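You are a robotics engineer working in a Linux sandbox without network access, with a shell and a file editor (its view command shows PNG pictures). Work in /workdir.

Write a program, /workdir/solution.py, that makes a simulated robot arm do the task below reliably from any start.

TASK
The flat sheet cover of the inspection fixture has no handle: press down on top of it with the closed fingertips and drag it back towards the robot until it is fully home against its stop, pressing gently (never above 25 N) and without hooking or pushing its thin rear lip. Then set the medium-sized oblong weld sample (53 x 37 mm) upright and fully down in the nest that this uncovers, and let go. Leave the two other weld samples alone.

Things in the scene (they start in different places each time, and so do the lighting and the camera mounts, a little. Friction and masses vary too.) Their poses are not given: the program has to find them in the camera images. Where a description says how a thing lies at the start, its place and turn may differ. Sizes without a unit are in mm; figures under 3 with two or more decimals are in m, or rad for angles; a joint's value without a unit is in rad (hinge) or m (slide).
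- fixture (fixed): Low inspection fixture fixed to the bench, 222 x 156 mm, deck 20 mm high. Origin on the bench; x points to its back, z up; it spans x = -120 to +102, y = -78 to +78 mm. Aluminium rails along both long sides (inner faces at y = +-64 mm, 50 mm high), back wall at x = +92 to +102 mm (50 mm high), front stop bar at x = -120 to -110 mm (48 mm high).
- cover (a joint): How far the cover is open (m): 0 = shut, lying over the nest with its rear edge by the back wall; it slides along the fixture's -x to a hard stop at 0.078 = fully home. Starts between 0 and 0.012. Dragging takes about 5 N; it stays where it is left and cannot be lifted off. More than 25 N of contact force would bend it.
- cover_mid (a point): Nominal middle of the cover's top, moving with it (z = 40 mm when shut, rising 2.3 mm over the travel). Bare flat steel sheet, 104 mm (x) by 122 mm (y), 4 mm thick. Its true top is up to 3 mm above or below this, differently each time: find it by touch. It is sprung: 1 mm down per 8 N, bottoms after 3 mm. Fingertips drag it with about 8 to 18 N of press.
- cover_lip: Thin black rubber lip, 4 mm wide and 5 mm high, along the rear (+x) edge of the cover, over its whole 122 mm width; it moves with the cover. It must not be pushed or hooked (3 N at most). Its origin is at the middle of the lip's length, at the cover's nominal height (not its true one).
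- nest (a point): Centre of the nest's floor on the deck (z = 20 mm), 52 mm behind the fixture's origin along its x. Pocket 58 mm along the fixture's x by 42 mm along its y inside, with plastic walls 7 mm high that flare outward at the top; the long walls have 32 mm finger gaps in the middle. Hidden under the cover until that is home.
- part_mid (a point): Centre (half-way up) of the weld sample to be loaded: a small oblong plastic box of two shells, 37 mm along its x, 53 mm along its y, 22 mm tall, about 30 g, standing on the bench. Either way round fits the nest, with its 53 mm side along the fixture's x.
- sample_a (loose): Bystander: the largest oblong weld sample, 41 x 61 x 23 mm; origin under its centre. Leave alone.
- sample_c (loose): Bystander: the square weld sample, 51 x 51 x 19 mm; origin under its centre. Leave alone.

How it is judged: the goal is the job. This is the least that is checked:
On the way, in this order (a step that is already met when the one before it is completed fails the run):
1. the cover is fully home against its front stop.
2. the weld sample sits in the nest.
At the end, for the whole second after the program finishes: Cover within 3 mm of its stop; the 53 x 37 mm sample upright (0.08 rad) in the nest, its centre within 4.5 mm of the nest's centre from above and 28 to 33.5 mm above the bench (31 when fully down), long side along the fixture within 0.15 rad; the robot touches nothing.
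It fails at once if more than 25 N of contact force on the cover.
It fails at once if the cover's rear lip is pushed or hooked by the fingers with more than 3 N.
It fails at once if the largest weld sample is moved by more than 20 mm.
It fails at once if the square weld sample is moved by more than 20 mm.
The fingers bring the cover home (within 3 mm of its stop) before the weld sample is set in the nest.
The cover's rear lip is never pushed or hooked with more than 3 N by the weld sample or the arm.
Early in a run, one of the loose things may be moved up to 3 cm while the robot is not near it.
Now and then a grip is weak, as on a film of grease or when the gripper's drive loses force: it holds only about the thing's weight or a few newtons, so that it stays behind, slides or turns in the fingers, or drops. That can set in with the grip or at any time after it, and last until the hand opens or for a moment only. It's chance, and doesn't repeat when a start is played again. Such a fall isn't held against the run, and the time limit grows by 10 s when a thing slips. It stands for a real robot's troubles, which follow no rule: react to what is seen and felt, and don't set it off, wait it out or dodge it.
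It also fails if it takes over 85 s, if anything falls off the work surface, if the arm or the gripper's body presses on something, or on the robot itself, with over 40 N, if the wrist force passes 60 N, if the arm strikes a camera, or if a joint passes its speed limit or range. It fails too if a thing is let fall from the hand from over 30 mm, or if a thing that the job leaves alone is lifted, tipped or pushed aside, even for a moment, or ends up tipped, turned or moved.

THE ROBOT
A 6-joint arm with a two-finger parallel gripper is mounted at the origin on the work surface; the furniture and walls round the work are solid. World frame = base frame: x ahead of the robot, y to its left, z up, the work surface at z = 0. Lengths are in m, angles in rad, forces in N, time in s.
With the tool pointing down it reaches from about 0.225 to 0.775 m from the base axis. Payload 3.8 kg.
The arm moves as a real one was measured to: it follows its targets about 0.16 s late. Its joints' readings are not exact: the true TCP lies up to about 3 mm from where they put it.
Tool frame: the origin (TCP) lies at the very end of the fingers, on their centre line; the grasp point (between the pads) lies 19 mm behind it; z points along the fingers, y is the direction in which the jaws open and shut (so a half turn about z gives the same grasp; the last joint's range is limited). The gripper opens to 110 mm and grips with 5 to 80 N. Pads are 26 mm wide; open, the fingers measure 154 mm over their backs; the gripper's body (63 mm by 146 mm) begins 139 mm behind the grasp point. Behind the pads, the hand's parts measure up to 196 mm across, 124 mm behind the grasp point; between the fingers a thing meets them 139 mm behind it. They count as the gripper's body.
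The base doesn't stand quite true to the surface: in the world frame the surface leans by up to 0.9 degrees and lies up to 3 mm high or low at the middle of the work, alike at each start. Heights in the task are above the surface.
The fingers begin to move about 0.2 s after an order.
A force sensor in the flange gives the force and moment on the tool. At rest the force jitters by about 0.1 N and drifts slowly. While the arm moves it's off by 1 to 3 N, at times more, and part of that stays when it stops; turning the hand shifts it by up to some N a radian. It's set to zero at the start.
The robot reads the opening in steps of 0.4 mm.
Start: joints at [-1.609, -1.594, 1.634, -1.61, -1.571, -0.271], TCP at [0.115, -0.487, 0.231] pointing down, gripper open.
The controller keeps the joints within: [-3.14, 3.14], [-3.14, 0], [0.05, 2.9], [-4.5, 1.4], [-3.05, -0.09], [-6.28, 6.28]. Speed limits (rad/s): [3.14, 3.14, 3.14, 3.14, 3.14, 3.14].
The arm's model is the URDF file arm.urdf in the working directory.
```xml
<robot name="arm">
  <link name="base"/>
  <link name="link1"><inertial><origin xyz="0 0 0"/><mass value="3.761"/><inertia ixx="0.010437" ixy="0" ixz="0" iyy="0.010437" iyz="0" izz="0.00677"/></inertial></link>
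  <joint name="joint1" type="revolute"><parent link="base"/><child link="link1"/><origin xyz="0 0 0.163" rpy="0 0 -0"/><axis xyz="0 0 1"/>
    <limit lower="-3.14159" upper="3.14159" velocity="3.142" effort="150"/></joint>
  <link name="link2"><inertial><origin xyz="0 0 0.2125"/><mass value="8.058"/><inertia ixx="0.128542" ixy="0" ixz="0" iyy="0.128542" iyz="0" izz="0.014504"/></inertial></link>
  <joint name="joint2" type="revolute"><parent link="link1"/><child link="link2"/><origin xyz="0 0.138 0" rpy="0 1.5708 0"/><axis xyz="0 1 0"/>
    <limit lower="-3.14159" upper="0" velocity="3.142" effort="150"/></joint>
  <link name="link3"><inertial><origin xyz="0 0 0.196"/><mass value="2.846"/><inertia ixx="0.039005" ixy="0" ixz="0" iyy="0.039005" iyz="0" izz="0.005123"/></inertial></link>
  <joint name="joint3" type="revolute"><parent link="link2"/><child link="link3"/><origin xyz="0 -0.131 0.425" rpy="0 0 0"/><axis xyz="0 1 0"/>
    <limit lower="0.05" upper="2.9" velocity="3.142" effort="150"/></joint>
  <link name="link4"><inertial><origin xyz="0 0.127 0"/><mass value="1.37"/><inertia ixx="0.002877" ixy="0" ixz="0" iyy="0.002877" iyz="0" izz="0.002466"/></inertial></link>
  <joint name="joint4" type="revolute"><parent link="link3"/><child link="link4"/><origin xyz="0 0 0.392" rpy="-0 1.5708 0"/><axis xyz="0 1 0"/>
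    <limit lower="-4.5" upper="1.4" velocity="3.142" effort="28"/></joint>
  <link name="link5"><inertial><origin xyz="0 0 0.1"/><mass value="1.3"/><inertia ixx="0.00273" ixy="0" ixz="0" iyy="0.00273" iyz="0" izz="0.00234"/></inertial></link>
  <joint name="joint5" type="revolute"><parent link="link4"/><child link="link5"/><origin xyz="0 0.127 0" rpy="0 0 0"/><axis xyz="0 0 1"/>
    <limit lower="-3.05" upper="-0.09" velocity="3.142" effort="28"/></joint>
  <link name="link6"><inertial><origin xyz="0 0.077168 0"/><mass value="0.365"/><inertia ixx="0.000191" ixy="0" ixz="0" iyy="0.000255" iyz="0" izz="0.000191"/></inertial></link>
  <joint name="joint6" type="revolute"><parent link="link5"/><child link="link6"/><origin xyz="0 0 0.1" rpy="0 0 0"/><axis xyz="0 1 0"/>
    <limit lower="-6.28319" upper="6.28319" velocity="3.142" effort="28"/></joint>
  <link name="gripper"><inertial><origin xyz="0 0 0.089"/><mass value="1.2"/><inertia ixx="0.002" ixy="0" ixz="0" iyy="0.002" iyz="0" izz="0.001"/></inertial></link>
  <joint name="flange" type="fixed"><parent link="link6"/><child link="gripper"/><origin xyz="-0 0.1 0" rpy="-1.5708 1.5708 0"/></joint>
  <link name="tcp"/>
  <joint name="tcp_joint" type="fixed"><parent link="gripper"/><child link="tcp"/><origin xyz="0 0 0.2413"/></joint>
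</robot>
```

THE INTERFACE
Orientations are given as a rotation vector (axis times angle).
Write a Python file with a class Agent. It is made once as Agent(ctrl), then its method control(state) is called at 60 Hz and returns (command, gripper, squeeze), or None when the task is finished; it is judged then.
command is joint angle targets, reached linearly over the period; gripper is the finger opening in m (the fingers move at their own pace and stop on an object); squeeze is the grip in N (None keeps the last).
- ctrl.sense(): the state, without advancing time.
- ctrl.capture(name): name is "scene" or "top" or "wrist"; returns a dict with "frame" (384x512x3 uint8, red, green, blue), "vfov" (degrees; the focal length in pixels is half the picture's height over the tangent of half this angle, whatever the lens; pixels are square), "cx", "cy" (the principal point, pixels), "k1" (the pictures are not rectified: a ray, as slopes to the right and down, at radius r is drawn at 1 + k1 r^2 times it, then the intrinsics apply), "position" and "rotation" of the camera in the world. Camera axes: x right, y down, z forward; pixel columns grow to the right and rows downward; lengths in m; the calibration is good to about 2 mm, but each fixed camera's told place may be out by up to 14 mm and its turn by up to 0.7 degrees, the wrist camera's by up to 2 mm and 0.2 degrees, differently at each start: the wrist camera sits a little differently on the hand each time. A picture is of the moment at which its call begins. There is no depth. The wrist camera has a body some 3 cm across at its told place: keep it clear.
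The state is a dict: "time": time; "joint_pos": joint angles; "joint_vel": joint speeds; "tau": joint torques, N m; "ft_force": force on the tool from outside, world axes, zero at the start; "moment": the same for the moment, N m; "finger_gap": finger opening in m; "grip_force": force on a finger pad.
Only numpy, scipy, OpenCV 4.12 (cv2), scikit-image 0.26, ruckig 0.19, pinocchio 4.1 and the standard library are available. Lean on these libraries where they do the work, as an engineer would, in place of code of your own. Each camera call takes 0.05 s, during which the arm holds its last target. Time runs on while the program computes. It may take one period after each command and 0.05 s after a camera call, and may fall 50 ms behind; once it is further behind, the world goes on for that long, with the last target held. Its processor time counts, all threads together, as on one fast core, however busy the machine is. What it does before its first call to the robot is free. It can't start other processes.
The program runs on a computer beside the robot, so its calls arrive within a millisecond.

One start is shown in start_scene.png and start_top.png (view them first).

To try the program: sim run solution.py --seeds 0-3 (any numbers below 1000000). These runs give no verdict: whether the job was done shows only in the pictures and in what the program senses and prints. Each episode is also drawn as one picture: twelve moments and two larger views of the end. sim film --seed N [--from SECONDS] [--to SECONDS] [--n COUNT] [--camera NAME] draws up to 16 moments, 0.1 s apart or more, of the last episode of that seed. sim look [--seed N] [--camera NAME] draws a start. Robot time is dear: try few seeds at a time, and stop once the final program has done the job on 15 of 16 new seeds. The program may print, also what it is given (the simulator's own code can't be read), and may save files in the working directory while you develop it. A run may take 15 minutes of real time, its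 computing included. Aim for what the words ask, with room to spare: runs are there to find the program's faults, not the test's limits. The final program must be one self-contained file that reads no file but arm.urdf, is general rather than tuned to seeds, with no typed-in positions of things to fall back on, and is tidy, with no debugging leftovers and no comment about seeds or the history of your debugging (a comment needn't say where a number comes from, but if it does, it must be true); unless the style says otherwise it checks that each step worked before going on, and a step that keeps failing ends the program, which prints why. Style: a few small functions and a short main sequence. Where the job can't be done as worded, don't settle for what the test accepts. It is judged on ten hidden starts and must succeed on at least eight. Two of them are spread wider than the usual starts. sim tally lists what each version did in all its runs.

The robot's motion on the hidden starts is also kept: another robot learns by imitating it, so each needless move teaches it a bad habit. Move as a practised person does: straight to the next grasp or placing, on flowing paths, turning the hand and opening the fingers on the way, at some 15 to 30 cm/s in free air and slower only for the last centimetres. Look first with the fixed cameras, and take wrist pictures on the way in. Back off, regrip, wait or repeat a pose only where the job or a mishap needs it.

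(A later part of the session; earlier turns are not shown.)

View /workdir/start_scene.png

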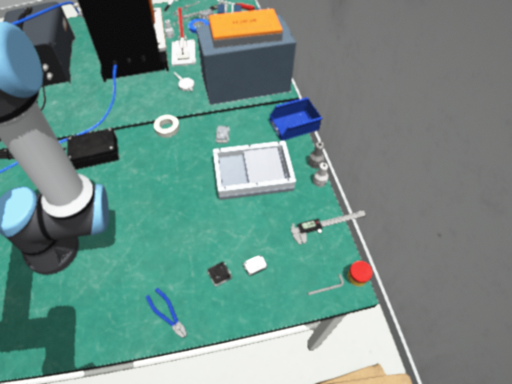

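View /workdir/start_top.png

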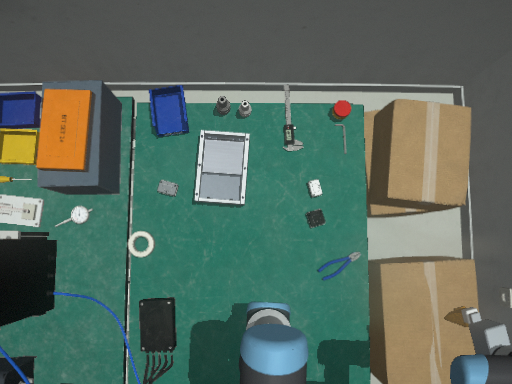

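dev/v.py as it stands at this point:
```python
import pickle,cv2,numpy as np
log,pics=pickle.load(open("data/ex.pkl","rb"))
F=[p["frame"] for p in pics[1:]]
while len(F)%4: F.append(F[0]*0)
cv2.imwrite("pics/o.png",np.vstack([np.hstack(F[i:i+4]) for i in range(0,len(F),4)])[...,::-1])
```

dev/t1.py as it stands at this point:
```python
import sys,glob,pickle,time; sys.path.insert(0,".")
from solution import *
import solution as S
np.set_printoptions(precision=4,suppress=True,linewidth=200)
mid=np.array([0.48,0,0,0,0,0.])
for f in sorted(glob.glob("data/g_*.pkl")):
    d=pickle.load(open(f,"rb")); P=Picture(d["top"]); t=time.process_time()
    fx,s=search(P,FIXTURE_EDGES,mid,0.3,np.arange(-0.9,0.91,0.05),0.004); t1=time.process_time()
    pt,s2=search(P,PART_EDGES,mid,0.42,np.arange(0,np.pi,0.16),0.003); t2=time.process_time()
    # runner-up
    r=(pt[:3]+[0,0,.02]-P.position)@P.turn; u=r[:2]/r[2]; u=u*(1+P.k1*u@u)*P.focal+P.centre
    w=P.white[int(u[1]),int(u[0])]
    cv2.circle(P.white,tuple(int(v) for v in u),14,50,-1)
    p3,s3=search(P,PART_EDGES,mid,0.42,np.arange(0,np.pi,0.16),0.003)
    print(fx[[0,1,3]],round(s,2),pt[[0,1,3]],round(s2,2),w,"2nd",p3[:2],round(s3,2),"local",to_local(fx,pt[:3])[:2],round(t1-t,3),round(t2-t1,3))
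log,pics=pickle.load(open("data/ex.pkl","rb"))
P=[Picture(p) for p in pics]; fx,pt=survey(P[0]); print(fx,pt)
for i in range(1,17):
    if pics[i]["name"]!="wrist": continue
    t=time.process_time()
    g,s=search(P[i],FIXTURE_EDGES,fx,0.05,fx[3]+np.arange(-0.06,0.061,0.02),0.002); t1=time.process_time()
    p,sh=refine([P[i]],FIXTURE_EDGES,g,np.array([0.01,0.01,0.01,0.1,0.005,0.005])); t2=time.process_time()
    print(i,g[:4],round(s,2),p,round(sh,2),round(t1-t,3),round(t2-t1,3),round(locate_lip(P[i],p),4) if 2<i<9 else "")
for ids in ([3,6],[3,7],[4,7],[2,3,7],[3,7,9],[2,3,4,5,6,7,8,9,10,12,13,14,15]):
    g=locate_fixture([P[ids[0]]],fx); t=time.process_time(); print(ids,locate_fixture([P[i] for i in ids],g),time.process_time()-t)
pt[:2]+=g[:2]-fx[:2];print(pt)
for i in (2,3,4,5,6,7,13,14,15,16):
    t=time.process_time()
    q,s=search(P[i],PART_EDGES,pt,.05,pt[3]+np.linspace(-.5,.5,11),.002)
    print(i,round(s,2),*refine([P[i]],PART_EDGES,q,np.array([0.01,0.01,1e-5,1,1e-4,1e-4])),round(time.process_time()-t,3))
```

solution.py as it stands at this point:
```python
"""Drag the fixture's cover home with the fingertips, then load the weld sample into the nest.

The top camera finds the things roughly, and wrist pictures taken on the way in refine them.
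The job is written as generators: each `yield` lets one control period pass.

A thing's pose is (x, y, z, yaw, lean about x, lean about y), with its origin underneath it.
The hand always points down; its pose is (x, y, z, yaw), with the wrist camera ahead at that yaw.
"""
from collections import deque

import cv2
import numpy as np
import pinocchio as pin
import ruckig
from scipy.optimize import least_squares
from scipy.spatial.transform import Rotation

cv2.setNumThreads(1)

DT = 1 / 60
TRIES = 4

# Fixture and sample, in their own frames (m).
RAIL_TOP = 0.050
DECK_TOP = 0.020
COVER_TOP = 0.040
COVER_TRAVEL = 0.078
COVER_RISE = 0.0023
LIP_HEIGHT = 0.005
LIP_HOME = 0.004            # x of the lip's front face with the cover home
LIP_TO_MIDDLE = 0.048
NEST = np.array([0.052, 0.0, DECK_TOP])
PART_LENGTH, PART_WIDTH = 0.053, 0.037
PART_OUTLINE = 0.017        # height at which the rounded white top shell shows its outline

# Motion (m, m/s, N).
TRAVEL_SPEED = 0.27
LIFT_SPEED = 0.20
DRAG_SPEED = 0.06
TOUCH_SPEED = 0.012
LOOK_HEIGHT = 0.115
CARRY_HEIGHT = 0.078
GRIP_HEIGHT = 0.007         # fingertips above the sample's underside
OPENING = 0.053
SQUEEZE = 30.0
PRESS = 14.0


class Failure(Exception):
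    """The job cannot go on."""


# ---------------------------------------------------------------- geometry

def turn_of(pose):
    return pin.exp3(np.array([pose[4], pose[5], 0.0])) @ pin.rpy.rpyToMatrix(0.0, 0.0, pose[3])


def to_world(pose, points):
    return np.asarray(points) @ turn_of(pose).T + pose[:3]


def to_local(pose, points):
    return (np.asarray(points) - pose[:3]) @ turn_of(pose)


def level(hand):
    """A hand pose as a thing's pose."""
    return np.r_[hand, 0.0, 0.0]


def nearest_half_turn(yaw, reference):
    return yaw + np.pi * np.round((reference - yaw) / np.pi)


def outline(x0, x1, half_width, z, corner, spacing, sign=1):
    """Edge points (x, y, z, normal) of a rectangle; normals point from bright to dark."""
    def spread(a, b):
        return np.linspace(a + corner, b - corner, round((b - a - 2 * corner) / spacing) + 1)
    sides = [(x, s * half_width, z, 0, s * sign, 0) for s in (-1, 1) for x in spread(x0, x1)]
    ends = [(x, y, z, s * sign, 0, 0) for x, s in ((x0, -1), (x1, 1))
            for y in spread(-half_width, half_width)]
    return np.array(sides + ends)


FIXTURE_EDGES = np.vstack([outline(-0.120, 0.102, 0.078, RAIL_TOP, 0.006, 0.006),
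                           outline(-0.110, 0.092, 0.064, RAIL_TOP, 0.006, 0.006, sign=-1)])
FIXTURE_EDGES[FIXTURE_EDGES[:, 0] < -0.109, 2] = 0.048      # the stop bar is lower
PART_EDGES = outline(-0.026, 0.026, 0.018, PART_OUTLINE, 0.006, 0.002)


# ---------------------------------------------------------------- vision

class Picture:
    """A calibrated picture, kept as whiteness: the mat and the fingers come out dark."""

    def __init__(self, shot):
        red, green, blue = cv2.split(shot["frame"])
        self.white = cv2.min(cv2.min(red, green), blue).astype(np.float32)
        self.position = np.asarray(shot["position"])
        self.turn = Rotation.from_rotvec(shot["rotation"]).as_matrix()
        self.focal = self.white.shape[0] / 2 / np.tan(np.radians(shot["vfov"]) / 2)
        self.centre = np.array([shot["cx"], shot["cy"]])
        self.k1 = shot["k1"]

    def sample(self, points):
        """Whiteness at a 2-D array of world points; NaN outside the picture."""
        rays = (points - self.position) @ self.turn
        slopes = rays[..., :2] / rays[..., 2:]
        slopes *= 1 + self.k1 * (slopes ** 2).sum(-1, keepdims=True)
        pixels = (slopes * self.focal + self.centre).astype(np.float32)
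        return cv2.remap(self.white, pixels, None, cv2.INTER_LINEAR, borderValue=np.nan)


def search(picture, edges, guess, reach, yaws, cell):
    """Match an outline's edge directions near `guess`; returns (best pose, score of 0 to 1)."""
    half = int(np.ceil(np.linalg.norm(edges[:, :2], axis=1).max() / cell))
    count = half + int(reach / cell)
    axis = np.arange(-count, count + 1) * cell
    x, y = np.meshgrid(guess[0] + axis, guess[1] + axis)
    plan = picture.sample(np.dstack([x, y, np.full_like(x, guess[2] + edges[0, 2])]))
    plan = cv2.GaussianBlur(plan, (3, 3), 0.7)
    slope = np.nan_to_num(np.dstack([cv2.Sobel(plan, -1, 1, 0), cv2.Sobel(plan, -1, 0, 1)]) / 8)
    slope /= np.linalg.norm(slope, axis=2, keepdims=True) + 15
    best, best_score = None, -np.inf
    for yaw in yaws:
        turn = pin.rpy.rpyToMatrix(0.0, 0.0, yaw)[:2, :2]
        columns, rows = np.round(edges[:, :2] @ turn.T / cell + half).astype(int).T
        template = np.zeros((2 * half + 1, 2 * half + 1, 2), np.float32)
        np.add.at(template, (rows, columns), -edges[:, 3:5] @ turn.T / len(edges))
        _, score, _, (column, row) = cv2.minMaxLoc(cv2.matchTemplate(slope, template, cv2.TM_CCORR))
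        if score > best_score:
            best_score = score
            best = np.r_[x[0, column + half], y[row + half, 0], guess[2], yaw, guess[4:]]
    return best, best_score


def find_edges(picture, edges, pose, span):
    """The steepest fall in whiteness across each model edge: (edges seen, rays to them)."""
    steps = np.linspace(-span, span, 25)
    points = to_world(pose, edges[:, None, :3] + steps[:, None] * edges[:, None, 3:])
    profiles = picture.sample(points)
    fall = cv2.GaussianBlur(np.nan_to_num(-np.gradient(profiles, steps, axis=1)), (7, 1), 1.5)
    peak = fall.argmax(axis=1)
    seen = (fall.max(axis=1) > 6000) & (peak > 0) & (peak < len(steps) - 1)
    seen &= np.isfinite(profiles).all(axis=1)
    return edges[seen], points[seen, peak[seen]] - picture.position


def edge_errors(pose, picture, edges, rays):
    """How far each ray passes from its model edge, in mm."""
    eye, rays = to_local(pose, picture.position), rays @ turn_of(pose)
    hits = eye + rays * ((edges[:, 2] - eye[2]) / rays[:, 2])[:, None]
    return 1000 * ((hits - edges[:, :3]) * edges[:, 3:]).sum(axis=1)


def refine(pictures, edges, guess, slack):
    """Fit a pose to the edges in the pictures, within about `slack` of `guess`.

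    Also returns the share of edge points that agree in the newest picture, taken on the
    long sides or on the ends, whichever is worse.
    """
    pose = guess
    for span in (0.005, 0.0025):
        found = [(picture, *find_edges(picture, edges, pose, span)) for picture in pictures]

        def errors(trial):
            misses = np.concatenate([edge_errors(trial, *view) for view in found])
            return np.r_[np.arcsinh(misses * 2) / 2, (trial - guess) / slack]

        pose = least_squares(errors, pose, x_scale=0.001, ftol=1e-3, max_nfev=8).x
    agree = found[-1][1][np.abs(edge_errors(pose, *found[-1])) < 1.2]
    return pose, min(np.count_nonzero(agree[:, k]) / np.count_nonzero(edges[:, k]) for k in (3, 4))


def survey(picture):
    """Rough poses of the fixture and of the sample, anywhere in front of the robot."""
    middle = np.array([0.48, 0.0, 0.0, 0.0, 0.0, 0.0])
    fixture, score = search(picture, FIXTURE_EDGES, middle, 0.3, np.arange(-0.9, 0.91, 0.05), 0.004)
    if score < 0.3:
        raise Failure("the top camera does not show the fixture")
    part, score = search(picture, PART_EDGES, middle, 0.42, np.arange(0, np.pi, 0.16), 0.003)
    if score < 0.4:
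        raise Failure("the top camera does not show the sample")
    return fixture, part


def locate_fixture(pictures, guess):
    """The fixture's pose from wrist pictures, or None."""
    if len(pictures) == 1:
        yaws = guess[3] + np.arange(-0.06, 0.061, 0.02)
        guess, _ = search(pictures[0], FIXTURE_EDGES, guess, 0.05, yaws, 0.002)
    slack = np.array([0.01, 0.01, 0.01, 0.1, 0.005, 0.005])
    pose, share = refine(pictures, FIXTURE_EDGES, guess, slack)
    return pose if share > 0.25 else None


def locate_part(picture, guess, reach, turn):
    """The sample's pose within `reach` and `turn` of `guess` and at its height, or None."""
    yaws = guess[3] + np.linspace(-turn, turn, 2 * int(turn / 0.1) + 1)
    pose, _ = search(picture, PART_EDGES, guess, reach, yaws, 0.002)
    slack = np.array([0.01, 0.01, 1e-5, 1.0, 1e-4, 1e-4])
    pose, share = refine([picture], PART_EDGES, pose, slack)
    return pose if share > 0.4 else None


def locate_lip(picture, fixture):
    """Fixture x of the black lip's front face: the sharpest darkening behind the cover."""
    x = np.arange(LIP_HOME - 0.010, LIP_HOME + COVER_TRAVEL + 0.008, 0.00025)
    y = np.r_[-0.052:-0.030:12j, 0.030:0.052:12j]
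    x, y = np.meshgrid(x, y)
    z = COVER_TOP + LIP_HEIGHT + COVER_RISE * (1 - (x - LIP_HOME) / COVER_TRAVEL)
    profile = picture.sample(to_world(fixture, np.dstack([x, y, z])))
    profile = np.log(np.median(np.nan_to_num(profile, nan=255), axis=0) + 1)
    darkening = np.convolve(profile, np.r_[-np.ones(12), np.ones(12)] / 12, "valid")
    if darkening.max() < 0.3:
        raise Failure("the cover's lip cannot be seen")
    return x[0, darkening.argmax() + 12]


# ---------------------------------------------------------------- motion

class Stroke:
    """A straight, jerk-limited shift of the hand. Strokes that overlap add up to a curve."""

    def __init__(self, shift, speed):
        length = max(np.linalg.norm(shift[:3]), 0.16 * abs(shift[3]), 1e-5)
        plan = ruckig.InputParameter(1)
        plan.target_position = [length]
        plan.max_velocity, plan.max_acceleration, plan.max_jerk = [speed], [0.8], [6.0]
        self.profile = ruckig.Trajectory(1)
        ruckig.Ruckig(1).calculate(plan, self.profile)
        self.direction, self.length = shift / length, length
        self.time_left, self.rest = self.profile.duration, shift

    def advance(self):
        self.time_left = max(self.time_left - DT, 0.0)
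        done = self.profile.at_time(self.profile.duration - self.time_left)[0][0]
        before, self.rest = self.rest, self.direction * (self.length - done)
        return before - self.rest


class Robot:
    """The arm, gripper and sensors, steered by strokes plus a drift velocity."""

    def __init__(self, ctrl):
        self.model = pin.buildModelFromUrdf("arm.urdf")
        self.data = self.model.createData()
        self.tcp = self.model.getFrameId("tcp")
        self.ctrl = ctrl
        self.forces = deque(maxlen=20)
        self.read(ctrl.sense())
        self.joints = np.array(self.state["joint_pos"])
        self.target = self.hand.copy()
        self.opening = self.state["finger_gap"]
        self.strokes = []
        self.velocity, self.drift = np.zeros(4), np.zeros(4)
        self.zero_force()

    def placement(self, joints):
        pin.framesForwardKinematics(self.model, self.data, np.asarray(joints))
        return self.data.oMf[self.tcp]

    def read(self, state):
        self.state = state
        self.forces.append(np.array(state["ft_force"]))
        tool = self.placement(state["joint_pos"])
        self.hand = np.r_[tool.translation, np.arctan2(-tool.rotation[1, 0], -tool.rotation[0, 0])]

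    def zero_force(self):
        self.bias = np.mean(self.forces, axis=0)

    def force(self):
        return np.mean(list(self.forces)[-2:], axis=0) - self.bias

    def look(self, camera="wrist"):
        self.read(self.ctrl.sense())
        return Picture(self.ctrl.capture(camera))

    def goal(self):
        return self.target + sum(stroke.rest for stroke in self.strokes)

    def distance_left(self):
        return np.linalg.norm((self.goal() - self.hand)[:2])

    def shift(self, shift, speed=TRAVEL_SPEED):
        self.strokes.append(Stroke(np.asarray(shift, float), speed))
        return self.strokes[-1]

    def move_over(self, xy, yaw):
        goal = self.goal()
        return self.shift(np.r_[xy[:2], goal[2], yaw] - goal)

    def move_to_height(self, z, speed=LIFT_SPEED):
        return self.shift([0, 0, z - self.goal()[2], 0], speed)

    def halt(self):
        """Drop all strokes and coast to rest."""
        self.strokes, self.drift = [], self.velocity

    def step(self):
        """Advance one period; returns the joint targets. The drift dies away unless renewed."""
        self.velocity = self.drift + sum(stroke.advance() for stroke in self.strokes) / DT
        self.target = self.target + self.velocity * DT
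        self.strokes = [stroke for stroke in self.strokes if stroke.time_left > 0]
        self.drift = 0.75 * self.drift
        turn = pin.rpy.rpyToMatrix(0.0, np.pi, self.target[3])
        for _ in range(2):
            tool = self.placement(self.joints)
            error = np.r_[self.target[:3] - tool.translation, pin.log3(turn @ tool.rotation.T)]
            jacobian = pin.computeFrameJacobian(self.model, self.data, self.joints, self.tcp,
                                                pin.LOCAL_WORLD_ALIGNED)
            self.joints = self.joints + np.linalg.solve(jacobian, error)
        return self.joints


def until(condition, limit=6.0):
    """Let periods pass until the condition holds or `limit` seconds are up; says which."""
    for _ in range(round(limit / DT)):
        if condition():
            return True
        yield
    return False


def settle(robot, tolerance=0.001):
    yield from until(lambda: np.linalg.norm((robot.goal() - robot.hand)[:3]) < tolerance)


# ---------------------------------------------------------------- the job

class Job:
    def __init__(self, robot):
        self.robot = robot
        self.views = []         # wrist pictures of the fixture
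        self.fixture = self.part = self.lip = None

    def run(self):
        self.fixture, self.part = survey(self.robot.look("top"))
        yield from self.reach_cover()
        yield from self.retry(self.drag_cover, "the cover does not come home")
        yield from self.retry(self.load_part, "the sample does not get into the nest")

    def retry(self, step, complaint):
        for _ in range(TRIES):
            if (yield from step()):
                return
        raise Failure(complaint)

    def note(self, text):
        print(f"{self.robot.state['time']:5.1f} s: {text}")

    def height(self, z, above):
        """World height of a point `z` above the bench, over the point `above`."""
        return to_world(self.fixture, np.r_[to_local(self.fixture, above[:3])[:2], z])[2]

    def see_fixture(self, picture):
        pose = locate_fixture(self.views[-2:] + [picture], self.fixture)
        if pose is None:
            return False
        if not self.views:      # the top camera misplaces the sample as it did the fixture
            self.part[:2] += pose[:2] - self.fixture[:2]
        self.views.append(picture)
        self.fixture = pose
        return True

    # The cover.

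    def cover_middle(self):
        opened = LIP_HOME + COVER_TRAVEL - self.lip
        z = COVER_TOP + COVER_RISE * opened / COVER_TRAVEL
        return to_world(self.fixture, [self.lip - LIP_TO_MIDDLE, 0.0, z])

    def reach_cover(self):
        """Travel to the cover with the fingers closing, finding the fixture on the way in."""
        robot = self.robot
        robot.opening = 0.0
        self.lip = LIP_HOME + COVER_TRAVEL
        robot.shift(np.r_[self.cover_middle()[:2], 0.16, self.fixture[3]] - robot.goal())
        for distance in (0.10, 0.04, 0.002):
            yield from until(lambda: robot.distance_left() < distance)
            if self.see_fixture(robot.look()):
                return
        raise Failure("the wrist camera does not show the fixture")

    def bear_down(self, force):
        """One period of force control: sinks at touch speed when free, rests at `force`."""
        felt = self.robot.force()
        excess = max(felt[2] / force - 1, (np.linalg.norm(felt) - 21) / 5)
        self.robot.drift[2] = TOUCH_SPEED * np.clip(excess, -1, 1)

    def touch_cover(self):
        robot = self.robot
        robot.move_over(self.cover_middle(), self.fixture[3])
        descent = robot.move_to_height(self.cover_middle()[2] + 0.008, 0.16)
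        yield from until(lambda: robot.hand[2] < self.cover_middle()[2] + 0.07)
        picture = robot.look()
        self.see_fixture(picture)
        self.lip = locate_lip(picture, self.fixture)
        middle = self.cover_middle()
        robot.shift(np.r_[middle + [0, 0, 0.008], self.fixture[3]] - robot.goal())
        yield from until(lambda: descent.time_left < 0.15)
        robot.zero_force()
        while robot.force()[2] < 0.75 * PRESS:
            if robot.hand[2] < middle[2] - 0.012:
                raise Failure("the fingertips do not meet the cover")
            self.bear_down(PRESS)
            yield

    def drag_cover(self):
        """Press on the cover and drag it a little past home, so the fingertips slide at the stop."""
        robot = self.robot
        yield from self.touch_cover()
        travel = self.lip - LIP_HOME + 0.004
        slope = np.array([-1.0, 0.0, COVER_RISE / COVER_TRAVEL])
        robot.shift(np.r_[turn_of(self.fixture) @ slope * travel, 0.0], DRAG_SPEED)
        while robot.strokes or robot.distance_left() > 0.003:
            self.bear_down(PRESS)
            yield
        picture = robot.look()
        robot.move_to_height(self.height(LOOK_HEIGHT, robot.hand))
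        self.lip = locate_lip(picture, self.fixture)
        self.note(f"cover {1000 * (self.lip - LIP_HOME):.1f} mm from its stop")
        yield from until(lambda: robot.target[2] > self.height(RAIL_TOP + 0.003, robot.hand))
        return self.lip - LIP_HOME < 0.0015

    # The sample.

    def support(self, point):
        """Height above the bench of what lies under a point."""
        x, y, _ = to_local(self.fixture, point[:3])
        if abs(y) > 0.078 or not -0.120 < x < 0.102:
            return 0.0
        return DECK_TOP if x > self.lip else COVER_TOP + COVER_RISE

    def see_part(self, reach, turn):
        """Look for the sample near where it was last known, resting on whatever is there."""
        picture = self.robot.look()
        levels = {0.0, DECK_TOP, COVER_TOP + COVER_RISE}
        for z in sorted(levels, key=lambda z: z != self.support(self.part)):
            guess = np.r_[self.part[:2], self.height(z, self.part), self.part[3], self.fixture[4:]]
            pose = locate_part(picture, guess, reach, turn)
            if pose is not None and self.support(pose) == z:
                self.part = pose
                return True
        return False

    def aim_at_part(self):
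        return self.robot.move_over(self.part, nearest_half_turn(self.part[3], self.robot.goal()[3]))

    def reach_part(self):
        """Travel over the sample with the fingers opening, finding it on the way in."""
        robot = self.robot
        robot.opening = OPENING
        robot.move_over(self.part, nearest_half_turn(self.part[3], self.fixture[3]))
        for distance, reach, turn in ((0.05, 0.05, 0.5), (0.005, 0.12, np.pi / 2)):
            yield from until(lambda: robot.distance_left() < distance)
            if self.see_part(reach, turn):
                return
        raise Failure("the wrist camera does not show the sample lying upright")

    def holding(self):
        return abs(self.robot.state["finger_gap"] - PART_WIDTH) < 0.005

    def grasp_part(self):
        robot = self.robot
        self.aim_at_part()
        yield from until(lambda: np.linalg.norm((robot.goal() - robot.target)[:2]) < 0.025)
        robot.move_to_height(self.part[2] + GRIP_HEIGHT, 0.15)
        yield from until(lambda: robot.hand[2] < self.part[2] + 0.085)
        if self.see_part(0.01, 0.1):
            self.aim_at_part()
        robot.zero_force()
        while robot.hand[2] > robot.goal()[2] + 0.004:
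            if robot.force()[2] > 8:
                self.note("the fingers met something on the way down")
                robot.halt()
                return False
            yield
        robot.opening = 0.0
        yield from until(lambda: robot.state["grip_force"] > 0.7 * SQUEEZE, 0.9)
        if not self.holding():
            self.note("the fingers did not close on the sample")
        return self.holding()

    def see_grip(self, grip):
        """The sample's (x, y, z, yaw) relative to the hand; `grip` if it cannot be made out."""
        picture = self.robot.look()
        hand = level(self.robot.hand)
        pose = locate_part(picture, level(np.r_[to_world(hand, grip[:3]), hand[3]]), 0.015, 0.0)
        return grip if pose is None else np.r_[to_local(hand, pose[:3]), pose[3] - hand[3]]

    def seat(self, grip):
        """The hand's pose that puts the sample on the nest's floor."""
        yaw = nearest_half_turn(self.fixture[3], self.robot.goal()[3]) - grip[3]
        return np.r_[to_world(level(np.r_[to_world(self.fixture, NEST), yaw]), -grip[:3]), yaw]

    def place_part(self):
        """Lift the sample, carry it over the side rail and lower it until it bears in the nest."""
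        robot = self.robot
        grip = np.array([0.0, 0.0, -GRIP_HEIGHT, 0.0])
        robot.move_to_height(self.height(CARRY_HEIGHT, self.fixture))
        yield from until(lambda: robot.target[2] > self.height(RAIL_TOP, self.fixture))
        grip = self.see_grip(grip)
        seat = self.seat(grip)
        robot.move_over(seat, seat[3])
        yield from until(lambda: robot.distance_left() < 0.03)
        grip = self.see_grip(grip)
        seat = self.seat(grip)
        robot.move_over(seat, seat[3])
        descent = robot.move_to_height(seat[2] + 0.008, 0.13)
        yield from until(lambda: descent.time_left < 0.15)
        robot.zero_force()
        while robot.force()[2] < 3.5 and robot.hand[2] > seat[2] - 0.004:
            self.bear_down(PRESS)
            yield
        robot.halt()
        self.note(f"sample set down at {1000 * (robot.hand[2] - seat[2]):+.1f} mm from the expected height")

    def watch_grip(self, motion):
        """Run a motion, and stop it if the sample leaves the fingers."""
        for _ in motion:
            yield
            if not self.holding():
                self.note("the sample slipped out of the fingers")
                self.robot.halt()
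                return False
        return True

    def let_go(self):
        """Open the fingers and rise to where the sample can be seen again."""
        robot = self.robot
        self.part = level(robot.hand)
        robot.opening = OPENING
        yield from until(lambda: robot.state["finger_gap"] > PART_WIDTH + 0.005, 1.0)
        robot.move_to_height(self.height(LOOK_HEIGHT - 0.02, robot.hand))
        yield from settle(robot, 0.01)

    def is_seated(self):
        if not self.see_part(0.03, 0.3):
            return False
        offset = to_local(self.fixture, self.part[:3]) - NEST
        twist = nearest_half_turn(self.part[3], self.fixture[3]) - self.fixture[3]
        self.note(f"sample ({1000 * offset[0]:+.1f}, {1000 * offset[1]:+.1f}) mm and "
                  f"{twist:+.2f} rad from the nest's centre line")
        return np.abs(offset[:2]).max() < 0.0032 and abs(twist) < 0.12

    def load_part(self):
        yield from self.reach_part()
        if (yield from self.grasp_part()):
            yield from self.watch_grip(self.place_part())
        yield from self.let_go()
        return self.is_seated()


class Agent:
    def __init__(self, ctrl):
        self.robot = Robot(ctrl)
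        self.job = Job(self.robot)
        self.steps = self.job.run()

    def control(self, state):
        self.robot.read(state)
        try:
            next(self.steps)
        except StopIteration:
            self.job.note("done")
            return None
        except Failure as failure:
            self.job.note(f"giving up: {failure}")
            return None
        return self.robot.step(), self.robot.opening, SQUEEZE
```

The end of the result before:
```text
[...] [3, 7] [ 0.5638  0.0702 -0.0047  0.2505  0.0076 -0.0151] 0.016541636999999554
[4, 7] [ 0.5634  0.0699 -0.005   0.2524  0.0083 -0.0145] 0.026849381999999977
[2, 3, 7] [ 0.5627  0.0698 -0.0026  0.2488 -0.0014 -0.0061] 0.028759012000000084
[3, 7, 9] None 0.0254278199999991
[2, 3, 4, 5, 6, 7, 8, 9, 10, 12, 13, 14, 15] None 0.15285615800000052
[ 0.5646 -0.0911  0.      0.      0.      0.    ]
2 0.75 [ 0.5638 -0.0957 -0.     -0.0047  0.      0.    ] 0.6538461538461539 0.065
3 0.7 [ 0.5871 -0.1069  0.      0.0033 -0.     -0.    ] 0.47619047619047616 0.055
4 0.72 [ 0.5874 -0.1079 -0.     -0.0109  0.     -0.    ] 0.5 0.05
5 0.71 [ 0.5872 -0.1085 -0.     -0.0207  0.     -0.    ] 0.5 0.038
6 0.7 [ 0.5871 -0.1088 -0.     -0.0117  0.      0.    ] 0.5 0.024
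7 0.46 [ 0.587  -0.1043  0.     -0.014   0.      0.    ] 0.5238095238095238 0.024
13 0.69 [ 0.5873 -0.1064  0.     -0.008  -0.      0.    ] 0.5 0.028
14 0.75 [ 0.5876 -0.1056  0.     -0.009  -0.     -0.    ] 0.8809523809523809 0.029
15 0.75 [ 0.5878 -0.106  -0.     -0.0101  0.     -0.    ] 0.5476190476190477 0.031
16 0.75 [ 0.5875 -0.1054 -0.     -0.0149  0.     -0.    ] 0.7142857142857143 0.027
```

```bash
cd /workdir; cat > dev/t2.py <<'E'
import sys,glob,pickle,time; sys.path.insert(0,".")
from solution import *
np.set_printoptions(precision=4,suppress=True,linewidth=200)
log,pics=pickle.load(open("data/ex.pkl","rb"))
P=[Picture(p) for p in pics]
g=np.array([.5623,.0697,-.0025,.2495,0,0]); sl=np.array([0.01,0.01,0.01,0.1,0.01,0.01])
def show(i,p,E=FIXTURE_EDGES):
    e,r=find_edges(P[i],E,p,.0025); m=edge_errors(p,P[i],e,r); s=""
    for nm,k,v in (("Lo",1,.078),("Li",1,.064),("Ri",1,-.064),("Ro",1,-.078),("Bo",0,.102),("Bi",0,.092),("Fi",0,-.11),("Fo",0,-.12)):
        w=(abs(e[:,k]-v)<1e-6)&(e[:,3+k]!=0)
        s+=f" {nm} {w.sum():2d} {np.median(m[w]):+.2f}" if w.any() else f" {nm}  0      "
    print(i,s)
ids=[2,3,4,5,6,7,8,9,10,12,13]
for _ in range(3): g,_=refine([P[i] for i in ids],FIXTURE_EDGES,g,sl); print(g)
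for i in ids: show(i,g)
for ids in ([3,6],[3,7],[4,7],[4,8],[5,8],[2,3,7],[3,7,9],[9,10]):
    p=g*[1,1,0,1,0,0]
    for _ in range(3): p,_=refine([P[i] for i in ids],FIXTURE_EDGES,p,sl)
    print(ids,p)
E
python3 dev/t2.py
```

```text
[ 0.5623  0.0694 -0.002   0.2493 -0.0108 -0.0017]
[ 0.5624  0.0694 -0.0019  0.2494 -0.0131 -0.0028]
[ 0.5624  0.0693 -0.0019  0.2494 -0.0143 -0.0034]
2  Lo 23 -1.25 Li 27 -0.21 Ri 26 -0.94 Ro 27 -0.83 Bo  0       Bi  0       Fi 20 -0.21 Fo 23 -0.42
3  Lo 32 -1.04 Li 30 -0.42 Ri 32 -0.83 Ro 35 -0.63 Bo 19 +0.42 Bi 20 -0.83 Fi  1 +0.42 Fo  1 +1.67
4  Lo 25 -0.83 Li 21 -0.62 Ri 27 -1.04 Ro 32 -0.42 Bo 25 -0.21 Bi 20 -0.42 Fi  0       Fo  0      
5  Lo 21 -0.83 Li 19 -0.62 Ri 27 -1.25 Ro 30 -0.42 Bo 25 -0.63 Bi 20 -0.62 Fi  2 -1.15 Fo  0      
6  Lo 20 -0.73 Li 18 -0.63 Ri 26 -1.04 Ro 30 -0.42 Bo 25 -0.63 Bi 20 -0.21 Fi  0       Fo  0      
7  Lo 19 -0.42 Li 16 -1.04 Ri 23 -1.04 Ro 28 -0.63 Bo 25 -0.42 Bi 20 -0.21 Fi  0       Fo  0      
8  Lo 17 -0.21 Li 15 -1.25 Ri 22 -1.04 Ro 28 -0.83 Bo 25 -0.42 Bi 20 -0.21 Fi  0       Fo  0      
9  Lo 22 -0.83 Li 21 -0.62 Ri 25 -1.04 Ro 27 -0.63 Bo  0       Bi  0       Fi 11 -1.04 Fo  2 +1.35
10  Lo 25 -1.04 Li 24 -0.42 Ri 27 -1.25 Ro 29 -0.42 Bo  0       Bi  0       Fi  5 +0.00 Fo 10 +0.94
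12  Lo 20 -0.42 Li 22 -1.04 Ri 10 -1.04 Ro 14 -0.63 Bo 25 -0.63 Bi 20 -0.21 Fi  0       Fo  0      
13  Lo 15 -0.00 Li 19 -1.46 Ri 33 -0.21 Ro 36 -1.25 Bo 24 +0.00 Bi 20 -0.62 Fi 15 -0.42 Fo 18 +0.10
[3, 6] [ 0.5635  0.0698 -0.0034  0.249  -0.0007 -0.0183]
[3, 7] [ 0.5641  0.0703 -0.0039  0.2497  0.0127 -0.0298]
[4, 7] [ 0.5637  0.0703 -0.0041  0.2525  0.0198 -0.0254]
[4, 8] [ 0.5626  0.07   -0.0029  0.2502  0.0108 -0.0044]
[5, 8] [ 0.5622  0.0701 -0.0025  0.2497  0.0156  0.0023]
[2, 3, 7] [ 0.5635  0.07   -0.003   0.2487  0.0008 -0.025 ]
[3, 7, 9] [ 0.5625  0.0688 -0.0012  0.2472 -0.0222 -0.0027]
[9, 10] [ 0.5607  0.069  -0.0029  0.2487  0.0043 -0.0036]
```

```bash
cd /workdir; cat > dev/lean.py <<'E'
import sys; sys.path.insert(0,"/workdir")
import solution as S, numpy as np
class Agent(S.Agent):
    def __init__(s,ctrl):
        super().__init__(ctrl); s.steps=s.main()
    def main(s):
        r=s.robot; r.opening=0; out=[]
        for xy in [(.47,-.28),(.36,-.08),(.5,-.1),(.36,.22),(.61,.27)]:
            r.move_over(np.array(xy),0); yield from S.until(lambda:r.distance_left()<.02)
            r.move_to_height(.012); yield from S.settle(r); r.zero_force()
            while r.force()[2]<1.5: r.drift[2]=-.006; yield
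            out.append(r.hand[:3].copy()); print(r.hand.round(4)); r.halt(); r.move_to_height(.09); yield from S.settle(r,.03)
        o=np.array(out); A=np.c_[o[:,0]-.5,o[:,1],np.ones(5)]; c=np.linalg.lstsq(A,o[:,2])[0]; print(c,A@c-o[:,2])
E
sim run dev/lean.py --seeds 1
```

```text
seed 1: ran (27.78 s)
  peaks (forces smoothed over 0.04 s; joint_speed as a share of its limit): {'wrist_N': 8.64, 'joint_speed': 0.25}
  printed:
    [ 0.47   -0.28    0.0012  0.    ]
    [ 3.6e-01 -8.0e-02 -1.5e-03  1.0e-04]
    [ 0.5    -0.1     0.0005 -0.    ]
    [ 0.36    0.22   -0.0023 -0.    ]
    [0.61   0.27   0.0011 0.    ]
    [ 0.01460298 -0.00348276  0.00044026] [-2.43518719e-04  1.40992717e-04  2.43718578e-04 -1.11838949e-04
     -2.93536268e-05]
     26.5 s: done
seed 1 drawn, picture: /workdir/pics/film_14_1.png
1 run
```

```bash
cd /workdir; python3 - <<'E'
s=open("solution.py").read()
def R(a,b):
    global s
    assert s.count(a)==1,(a,s.count(a)); s=s.replace(a,b)
R('''A thing's pose is (x, y, z, yaw, lean about x, lean about y), with its origin underneath it.
The hand always points down; its pose is (x, y, z, yaw), with the wrist camera ahead at that yaw.''',
'''Poses are (x, y, z, yaw). A thing's origin is underneath it, and it leans with the bench.
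The hand always points down, with the wrist camera ahead of it at its yaw.''')
R('''TRIES = 4
''','''TRIES = 4
BENCH_LEAN = pin.exp3(np.array([-0.0035, -0.0146, 0.0]))    # against the base; measured by touch
''')
R("pin.exp3(np.array([pose[4], pose[5], 0.0])) @","BENCH_LEAN @")
R('''def level(hand):
    """A hand pose as a thing's pose."""
    return np.r_[hand, 0.0, 0.0]


''','')
R('''FIXTURE_EDGES = np.vstack([outline(-0.120, 0.102, 0.078, RAIL_TOP, 0.006, 0.006),
                           outline(-0.110, 0.092, 0.064, RAIL_TOP, 0.006, 0.006, sign=-1)])
FIXTURE_EDGES[FIXTURE_EDGES[:, 0] < -0.109, 2] = 0.048      # the stop bar is lower
''','''FIXTURE_EDGES = np.vstack([outline(-0.120, 0.102, 0.078, RAIL_TOP, 0.006, 0.006),
                           outline(-0.110, 0.092, 0.064, RAIL_TOP, 0.006, 0.006, sign=-1)])
FIXTURE_EDGES[FIXTURE_EDGES[:, 0] < -0.109, 2] = 0.048      # the stop bar is lower
FIXTURE_EDGES[:, :3] -= 0.0006 * FIXTURE_EDGES[:, 3:]       # the edges are chamfered
''')
R('''def search(picture, edges, guess, reach, yaws, cell):
    """Match an outline's edge directions near `guess`; returns (best pose, score of 0 to 1)."""
''','''def search(picture, edges, guess, reach, yaws, cell, contrast=15):
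    """Match an outline's edge directions near `guess`; returns (best pose, score of 0 to 1).

    An edge whose whiteness falls by `contrast` per cell counts half.
    """
''')
R('''    count = half + int(reach / cell)
    axis = np.arange(-count, count + 1) * cell
    x, y = np.meshgrid(guess[0] + axis, guess[1] + axis)
''','''    counts = half + (np.broadcast_to(reach, 2) / cell).astype(int)
    x, y = np.meshgrid(*(at + np.arange(-n, n + 1) * cell for at, n in zip(guess, counts)))
''')
R("keepdims=True) + 15","keepdims=True) + contrast")
R("np.r_[x[0, column + half], y[row + half, 0], guess[2], yaw, guess[4:]]","np.array([x[0, column + half], y[row + half, 0], guess[2], yaw])")
R("ftol=1e-3, max_nfev=8","ftol=1e-4, max_nfev=10")
R('''    middle = np.array([0.48, 0.0, 0.0, 0.0, 0.0, 0.0])
    fixture, score = search(picture, FIXTURE_EDGES, middle, 0.3, np.arange(-0.9, 0.91, 0.05), 0.004)
    if score < 0.3:''','''    middle = np.array([0.5, 0.0, 0.0, 0.0])
    yaws = np.arange(-0.9, 0.91, 0.06)
    fixture, score = search(picture, FIXTURE_EDGES, middle, (0.22, 0.3), yaws, 0.004)
    if score < 0.3:''')
R('''    part, score = search(picture, PART_EDGES, middle, 0.42, np.arange(0, np.pi, 0.16), 0.003)
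    if score < 0.4:''','''    yaws = np.arange(0, np.pi, 0.175)
    part, score = search(picture, PART_EDGES, middle, (0.27, 0.4), yaws, 0.003, contrast=60)
    if score < 0.25:''')
R('''    slack = np.array([0.01, 0.01, 0.01, 0.1, 0.005, 0.005])
    pose, share = refine(pictures, FIXTURE_EDGES, guess, slack)''','''    pose, share = refine(pictures, FIXTURE_EDGES, guess, slack=(0.01, 0.01, 0.01, 0.1))''')
R('''    slack = np.array([0.01, 0.01, 1e-5, 1.0, 1e-4, 1e-4])
    pose, share = refine([picture], PART_EDGES, pose, slack)''','''    pose, share = refine([picture], PART_EDGES, pose, slack=(0.01, 0.01, 1e-5, 1.0))''')
R("self.part[3], self.fixture[4:]]","self.part[3]]")
R("hand = level(self.robot.hand)","hand = self.robot.hand")
R("level(np.r_[to_world(hand, grip[:3]), hand[3]])","np.r_[to_world(hand, grip[:3]), hand[3]]")
R("level(np.r_[to_world(self.fixture, NEST), yaw])","np.r_[to_world(self.fixture, NEST), yaw]")
R("level(robot.hand)","robot.hand.copy()")
R("LIP_HOME = 0.004 ","LIP_HOME = 0.006 ")
open("solution.py","w").write(s)
E
cat > dev/t1.py <<'E'
import sys,glob,pickle,time; sys.path.insert(0,".")
from solution import *
np.set_printoptions(precision=4,suppress=True,linewidth=200)
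mid=np.array([0.5,0,0,0.]); Y=np.arange(0,np.pi,.175)
for f in sorted(glob.glob("data/g_*.pkl")):
    d=pickle.load(open(f,"rb")); P=Picture(d["top"]); t=time.process_time()
    fx,pt=survey(P); t1=time.process_time()
    pt,s2=search(P,PART_EDGES,mid,(.27,.4),Y,0.003,60)
    r=(pt[:3]+[0,0,.02]-P.position)@P.turn; u=r[:2]/r[2]; u=u*(1+P.k1*u@u)*P.focal+P.centre
    cv2.circle(P.white,tuple(int(v) for v in u),14,50,-1)
    p3,s3=search(P,PART_EDGES,mid,(.27,.4),Y,0.003,60)
    print(fx,pt,round(s2,2),"2nd",p3[:2],round(s3,2),round(t1-t,3))
log,pics=pickle.load(open("data/ex.pkl","rb"))
P=[Picture(p) for p in pics]; fx,pt=survey(P[0]); print(fx,pt)
for i in range(2,14):
    if i!=11: print(i,locate_fixture([P[i]],fx))
for ids in ([3,6],[3,7],[4,7],[2,3,7]):
    g=locate_fixture([P[ids[0]]],fx); t=time.process_time(); print(ids,locate_fixture([P[i] for i in ids],g),time.process_time()-t)
pt[:2]+=g[:2]-fx[:2];pt[2]=g[2]+.001
for i in (2,3,4,5,6,7,13,14,15,16):
    q,s=search(P[i],PART_EDGES,pt,.05,pt[3]+np.linspace(-.5,.5,11),.002)
    p,sh=refine([P[i]],PART_EDGES,q,np.array([0.01,0.01,1e-5,1]))
    e,r=find_edges(P[i],PART_EDGES,p,.0025); m=edge_errors(p,P[i],e,r)
    print(i,round(s,2),p,round(sh,2),[(int((e[:,k]==v).sum()),round(float(np.median(m[e[:,k]==v])),2)) for k in (3,4) for v in (-1,1)])
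E
python3 dev/t1.py 2>&1 | grep -v -i warn
cat > dev/logged.py <<'E'
import sys,pickle,time; sys.path.insert(0,"/workdir")
import solution as S, numpy as np
class C:
    def __init__(s,c): s.c=c; s.pics=[]
    def sense(s): return s.c.sense()
    def capture(s,n):
        st=s.c.sense(); d=s.c.capture(n); s.pics.append(dict(d,st=st,name=n)); return d
class Agent(S.Agent):
    def __init__(s,ctrl):
        s.c=C(ctrl); s.log=[]; super().__init__(s.c); s.f=f"/workdir/data/r_{time.time_ns()%10**10}.pkl"; print(s.f)
        for n in ("locate_part","locate_fixture","locate_lip"):
            def w(f,n=n):
                def g(*a):
                    r=f(*a); s.c.pics[-1].setdefault("res",[]).append((n,None if r is None else np.copy(r))); return r
                return g
            if not hasattr(S,"_"+n): setattr(S,"_"+n,getattr(S,n))
            setattr(S,n,w(getattr(S,"_"+n)))
    def control(s,st):
        o=super().control(st); r=s.robot
        s.log.append((st,r.target.copy(),r.hand.copy(),r.force(),r.opening))
        if o is None: pickle.dump((s.log,s.c.pics,s.job.fixture),open(s.f,"wb"))
        return o
E
cat > dev/show.py <<'E'
import sys,pickle; sys.path.insert(0,".")
from solution import *
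np.set_printoptions(precision=4,suppress=True,linewidth=200)
log,pics,fx=pickle.load(open(sys.argv[1],"rb"))
step=int(sys.argv[2]) if len(sys.argv)>2 else 0
t0,t1=(float(sys.argv[3]),float(sys.argv[4])) if len(sys.argv)>3 else (0,99)
if step:
    for i in range(1,len(log),step):
        st,tg,h,f,o=log[i]
        if t0<=st["time"]<=t1:
            v=np.linalg.norm(h[:3]-log[i-1][2][:3])/(st["time"]-log[i-1][0]["time"])
            print(f"{st['time']:.2f}",(to_local(fx,h[:3])*1000).round(1),f"yaw {h[3]:.2f} v {v:.3f}",(f@turn_of(fx)).round(1),f"gap {st['finger_gap']*1000:.1f} g {st['grip_force']:.1f}")
F=[]
for p in pics:
    P=Picture(p); im=p["frame"].copy(); print(round(p["st"]["time"],2),p.get("res"))
    for n,r in p.get("res",[]):
        if r is None or n=="locate_lip": continue
        W=to_world(r,(PART_EDGES if n=="locate_part" else FIXTURE_EDGES)[:,:3]); ry=(W-P.position)@P.turn; u=ry[:,:2]/ry[:,2:]; u=u*(1+P.k1*(u**2).sum(1,keepdims=True))*P.focal+P.centre
        for a,b in np.round(u).astype(int):
            if 0<=a<512 and 0<=b<384: im[b,a]=(255,0,0)
    cv2.putText(im,f"{p['st']['time']:.2f}",(5,20),0,.7,(255,255,0),2); F.append(im)
while len(F)%3: F.append(F[0]*0)
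cv2.imwrite("pics/o.png",np.vstack([np.hstack(F[i:i+3]) for i in range(0,len(F),3)])[...,::-1])
E
```

```text
[0.564 0.108 0.    0.06 ] [0.542 0.297 0.    1.575] 0.46 2nd [0.476 0.045] 0.27 0.342
[0.552 0.088 0.    0.24 ] [ 0.554 -0.078  0.     0.   ] 0.47 2nd [0.449 0.12 ] 0.25 0.282
[ 0.452 -0.044  0.    -0.24 ] [ 0.587 -0.165  0.     1.75 ] 0.47 2nd [0.533 0.342] 0.3 0.267
[ 0.604  0.064  0.    -0.3  ] [ 0.632 -0.18   0.     1.225] 0.46 2nd [0.5   0.033] 0.28 0.297
[ 0.616  0.088  0.    -0.12 ] [ 0.557 -0.276  0.     2.975] 0.47 2nd [ 0.437 -0.207] 0.35 0.254
[ 0.504  0.068  0.    -0.24 ] [ 0.446 -0.093  0.     0.35 ] 0.45 2nd [0.521 0.354] 0.32 0.323
[ 0.568  0.112  0.    -0.12 ] [0.38  0.219 0.    1.925] 0.46 2nd [ 0.566 -0.246] 0.28 0.274
[ 0.448  0.116  0.    -0.06 ] [ 0.566 -0.282  0.     0.525] 0.41 2nd [0.449 0.327] 0.27 0.265
[0.532 0.148 0.    0.18 ] [ 0.551 -0.255  0.     2.1  ] 0.45 2nd [0.476 0.318] 0.32 0.292
[ 0.448  0.128  0.    -0.24 ] [0.479 0.291 0.    1.75 ] 0.47 2nd [ 0.401 -0.192] 0.26 0.318
[0.584 0.1   0.    0.18 ] [ 0.593 -0.096  0.     1.75 ] 0.47 2nd [ 0.56 -0.24] 0.29 0.249
[ 0.58   0.016  0.    -0.18 ] [ 0.533 -0.174  0.     0.875] 0.45 2nd [0.503 0.093] 0.25 0.326
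[0.552 0.088 0.    0.24 ] [ 0.554 -0.078  0.     0.   ]
2 [ 0.5625  0.07   -0.0037  0.2482]
3 [ 0.5636  0.0698 -0.0026  0.2487]
4 [ 0.5631  0.0695 -0.0018  0.2494]
5 [ 0.5631  0.0695 -0.0015  0.249 ]
6 [ 0.5628  0.0695 -0.0016  0.249 ]
7 [ 0.5629  0.0697 -0.0015  0.2496]
8 [ 0.5628  0.0698 -0.0015  0.2496]
9 [ 0.5324  0.0617 -0.0019  0.2505]
10 None
12 [ 0.5628  0.0699 -0.0016  0.2493]
13 [ 0.5628  0.07   -0.001   0.2471]
[3, 6] [ 0.563   0.0696 -0.002   0.249 ] 0.01899764400000059
[3, 7] [ 0.5631  0.0697 -0.002   0.2496] 0.021951767999999205
[4, 7] [ 0.563   0.0696 -0.0017  0.2492] 0.015430697000001103
[2, 3, 7] [ 0.5631  0.0697 -0.0022  0.2489] 0.024438963999999785
2 0.73 [ 0.5644 -0.0961 -0.0027 -0.0003] 0.69 [(12, -1.67), (13, -0.21), (21, 0.0), (14, 0.21)]
3 0.72 [ 0.5873 -0.1082 -0.0027  0.0038] 0.5 [(13, -0.21), (13, -0.0), (21, -0.0), (5, 2.08)]
4 0.71 [ 0.5873 -0.1095 -0.0027 -0.008 ] 0.5 [(13, 0.0), (11, 0.0), (21, -0.0), (4, -2.29)]
5 0.72 [ 0.587  -0.1119 -0.0027 -0.0115] 0.5 [(13, 0.21), (11, 0.42), (20, -1.67), (21, -0.21)]
6 0.71 [ 0.5867 -0.1118 -0.0027 -0.0152] 0.62 [(13, 0.21), (12, 0.42), (20, -1.35), (21, -0.42)]
7 0.43 [ 0.5864 -0.1129 -0.0027 -0.021 ] 0.5 [(13, 0.21), (8, 0.73), (4, -1.46), (21, -0.21)]
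13 0.69 [ 0.5869 -0.1079 -0.0027 -0.002 ] 0.5 [(13, 0.42), (13, 0.42), (21, 0.21), (5, 2.08)]
14 0.73 [ 0.5875 -0.1061 -0.0027 -0.005 ] 0.83 [(13, 0.21), (13, 0.21), (21, 0.21), (15, 0.42)]
15 0.75 [ 0.5876 -0.1063 -0.0027 -0.0097] 0.52 [(13, 0.0), (13, -0.0), (21, -0.21), (18, -1.46)]
16 0.77 [ 0.5874 -0.1057 -0.0027 -0.022 ] 0.71 [(13, 0.42), (13, 0.21), (21, -0.21), (21, -1.67)]
```

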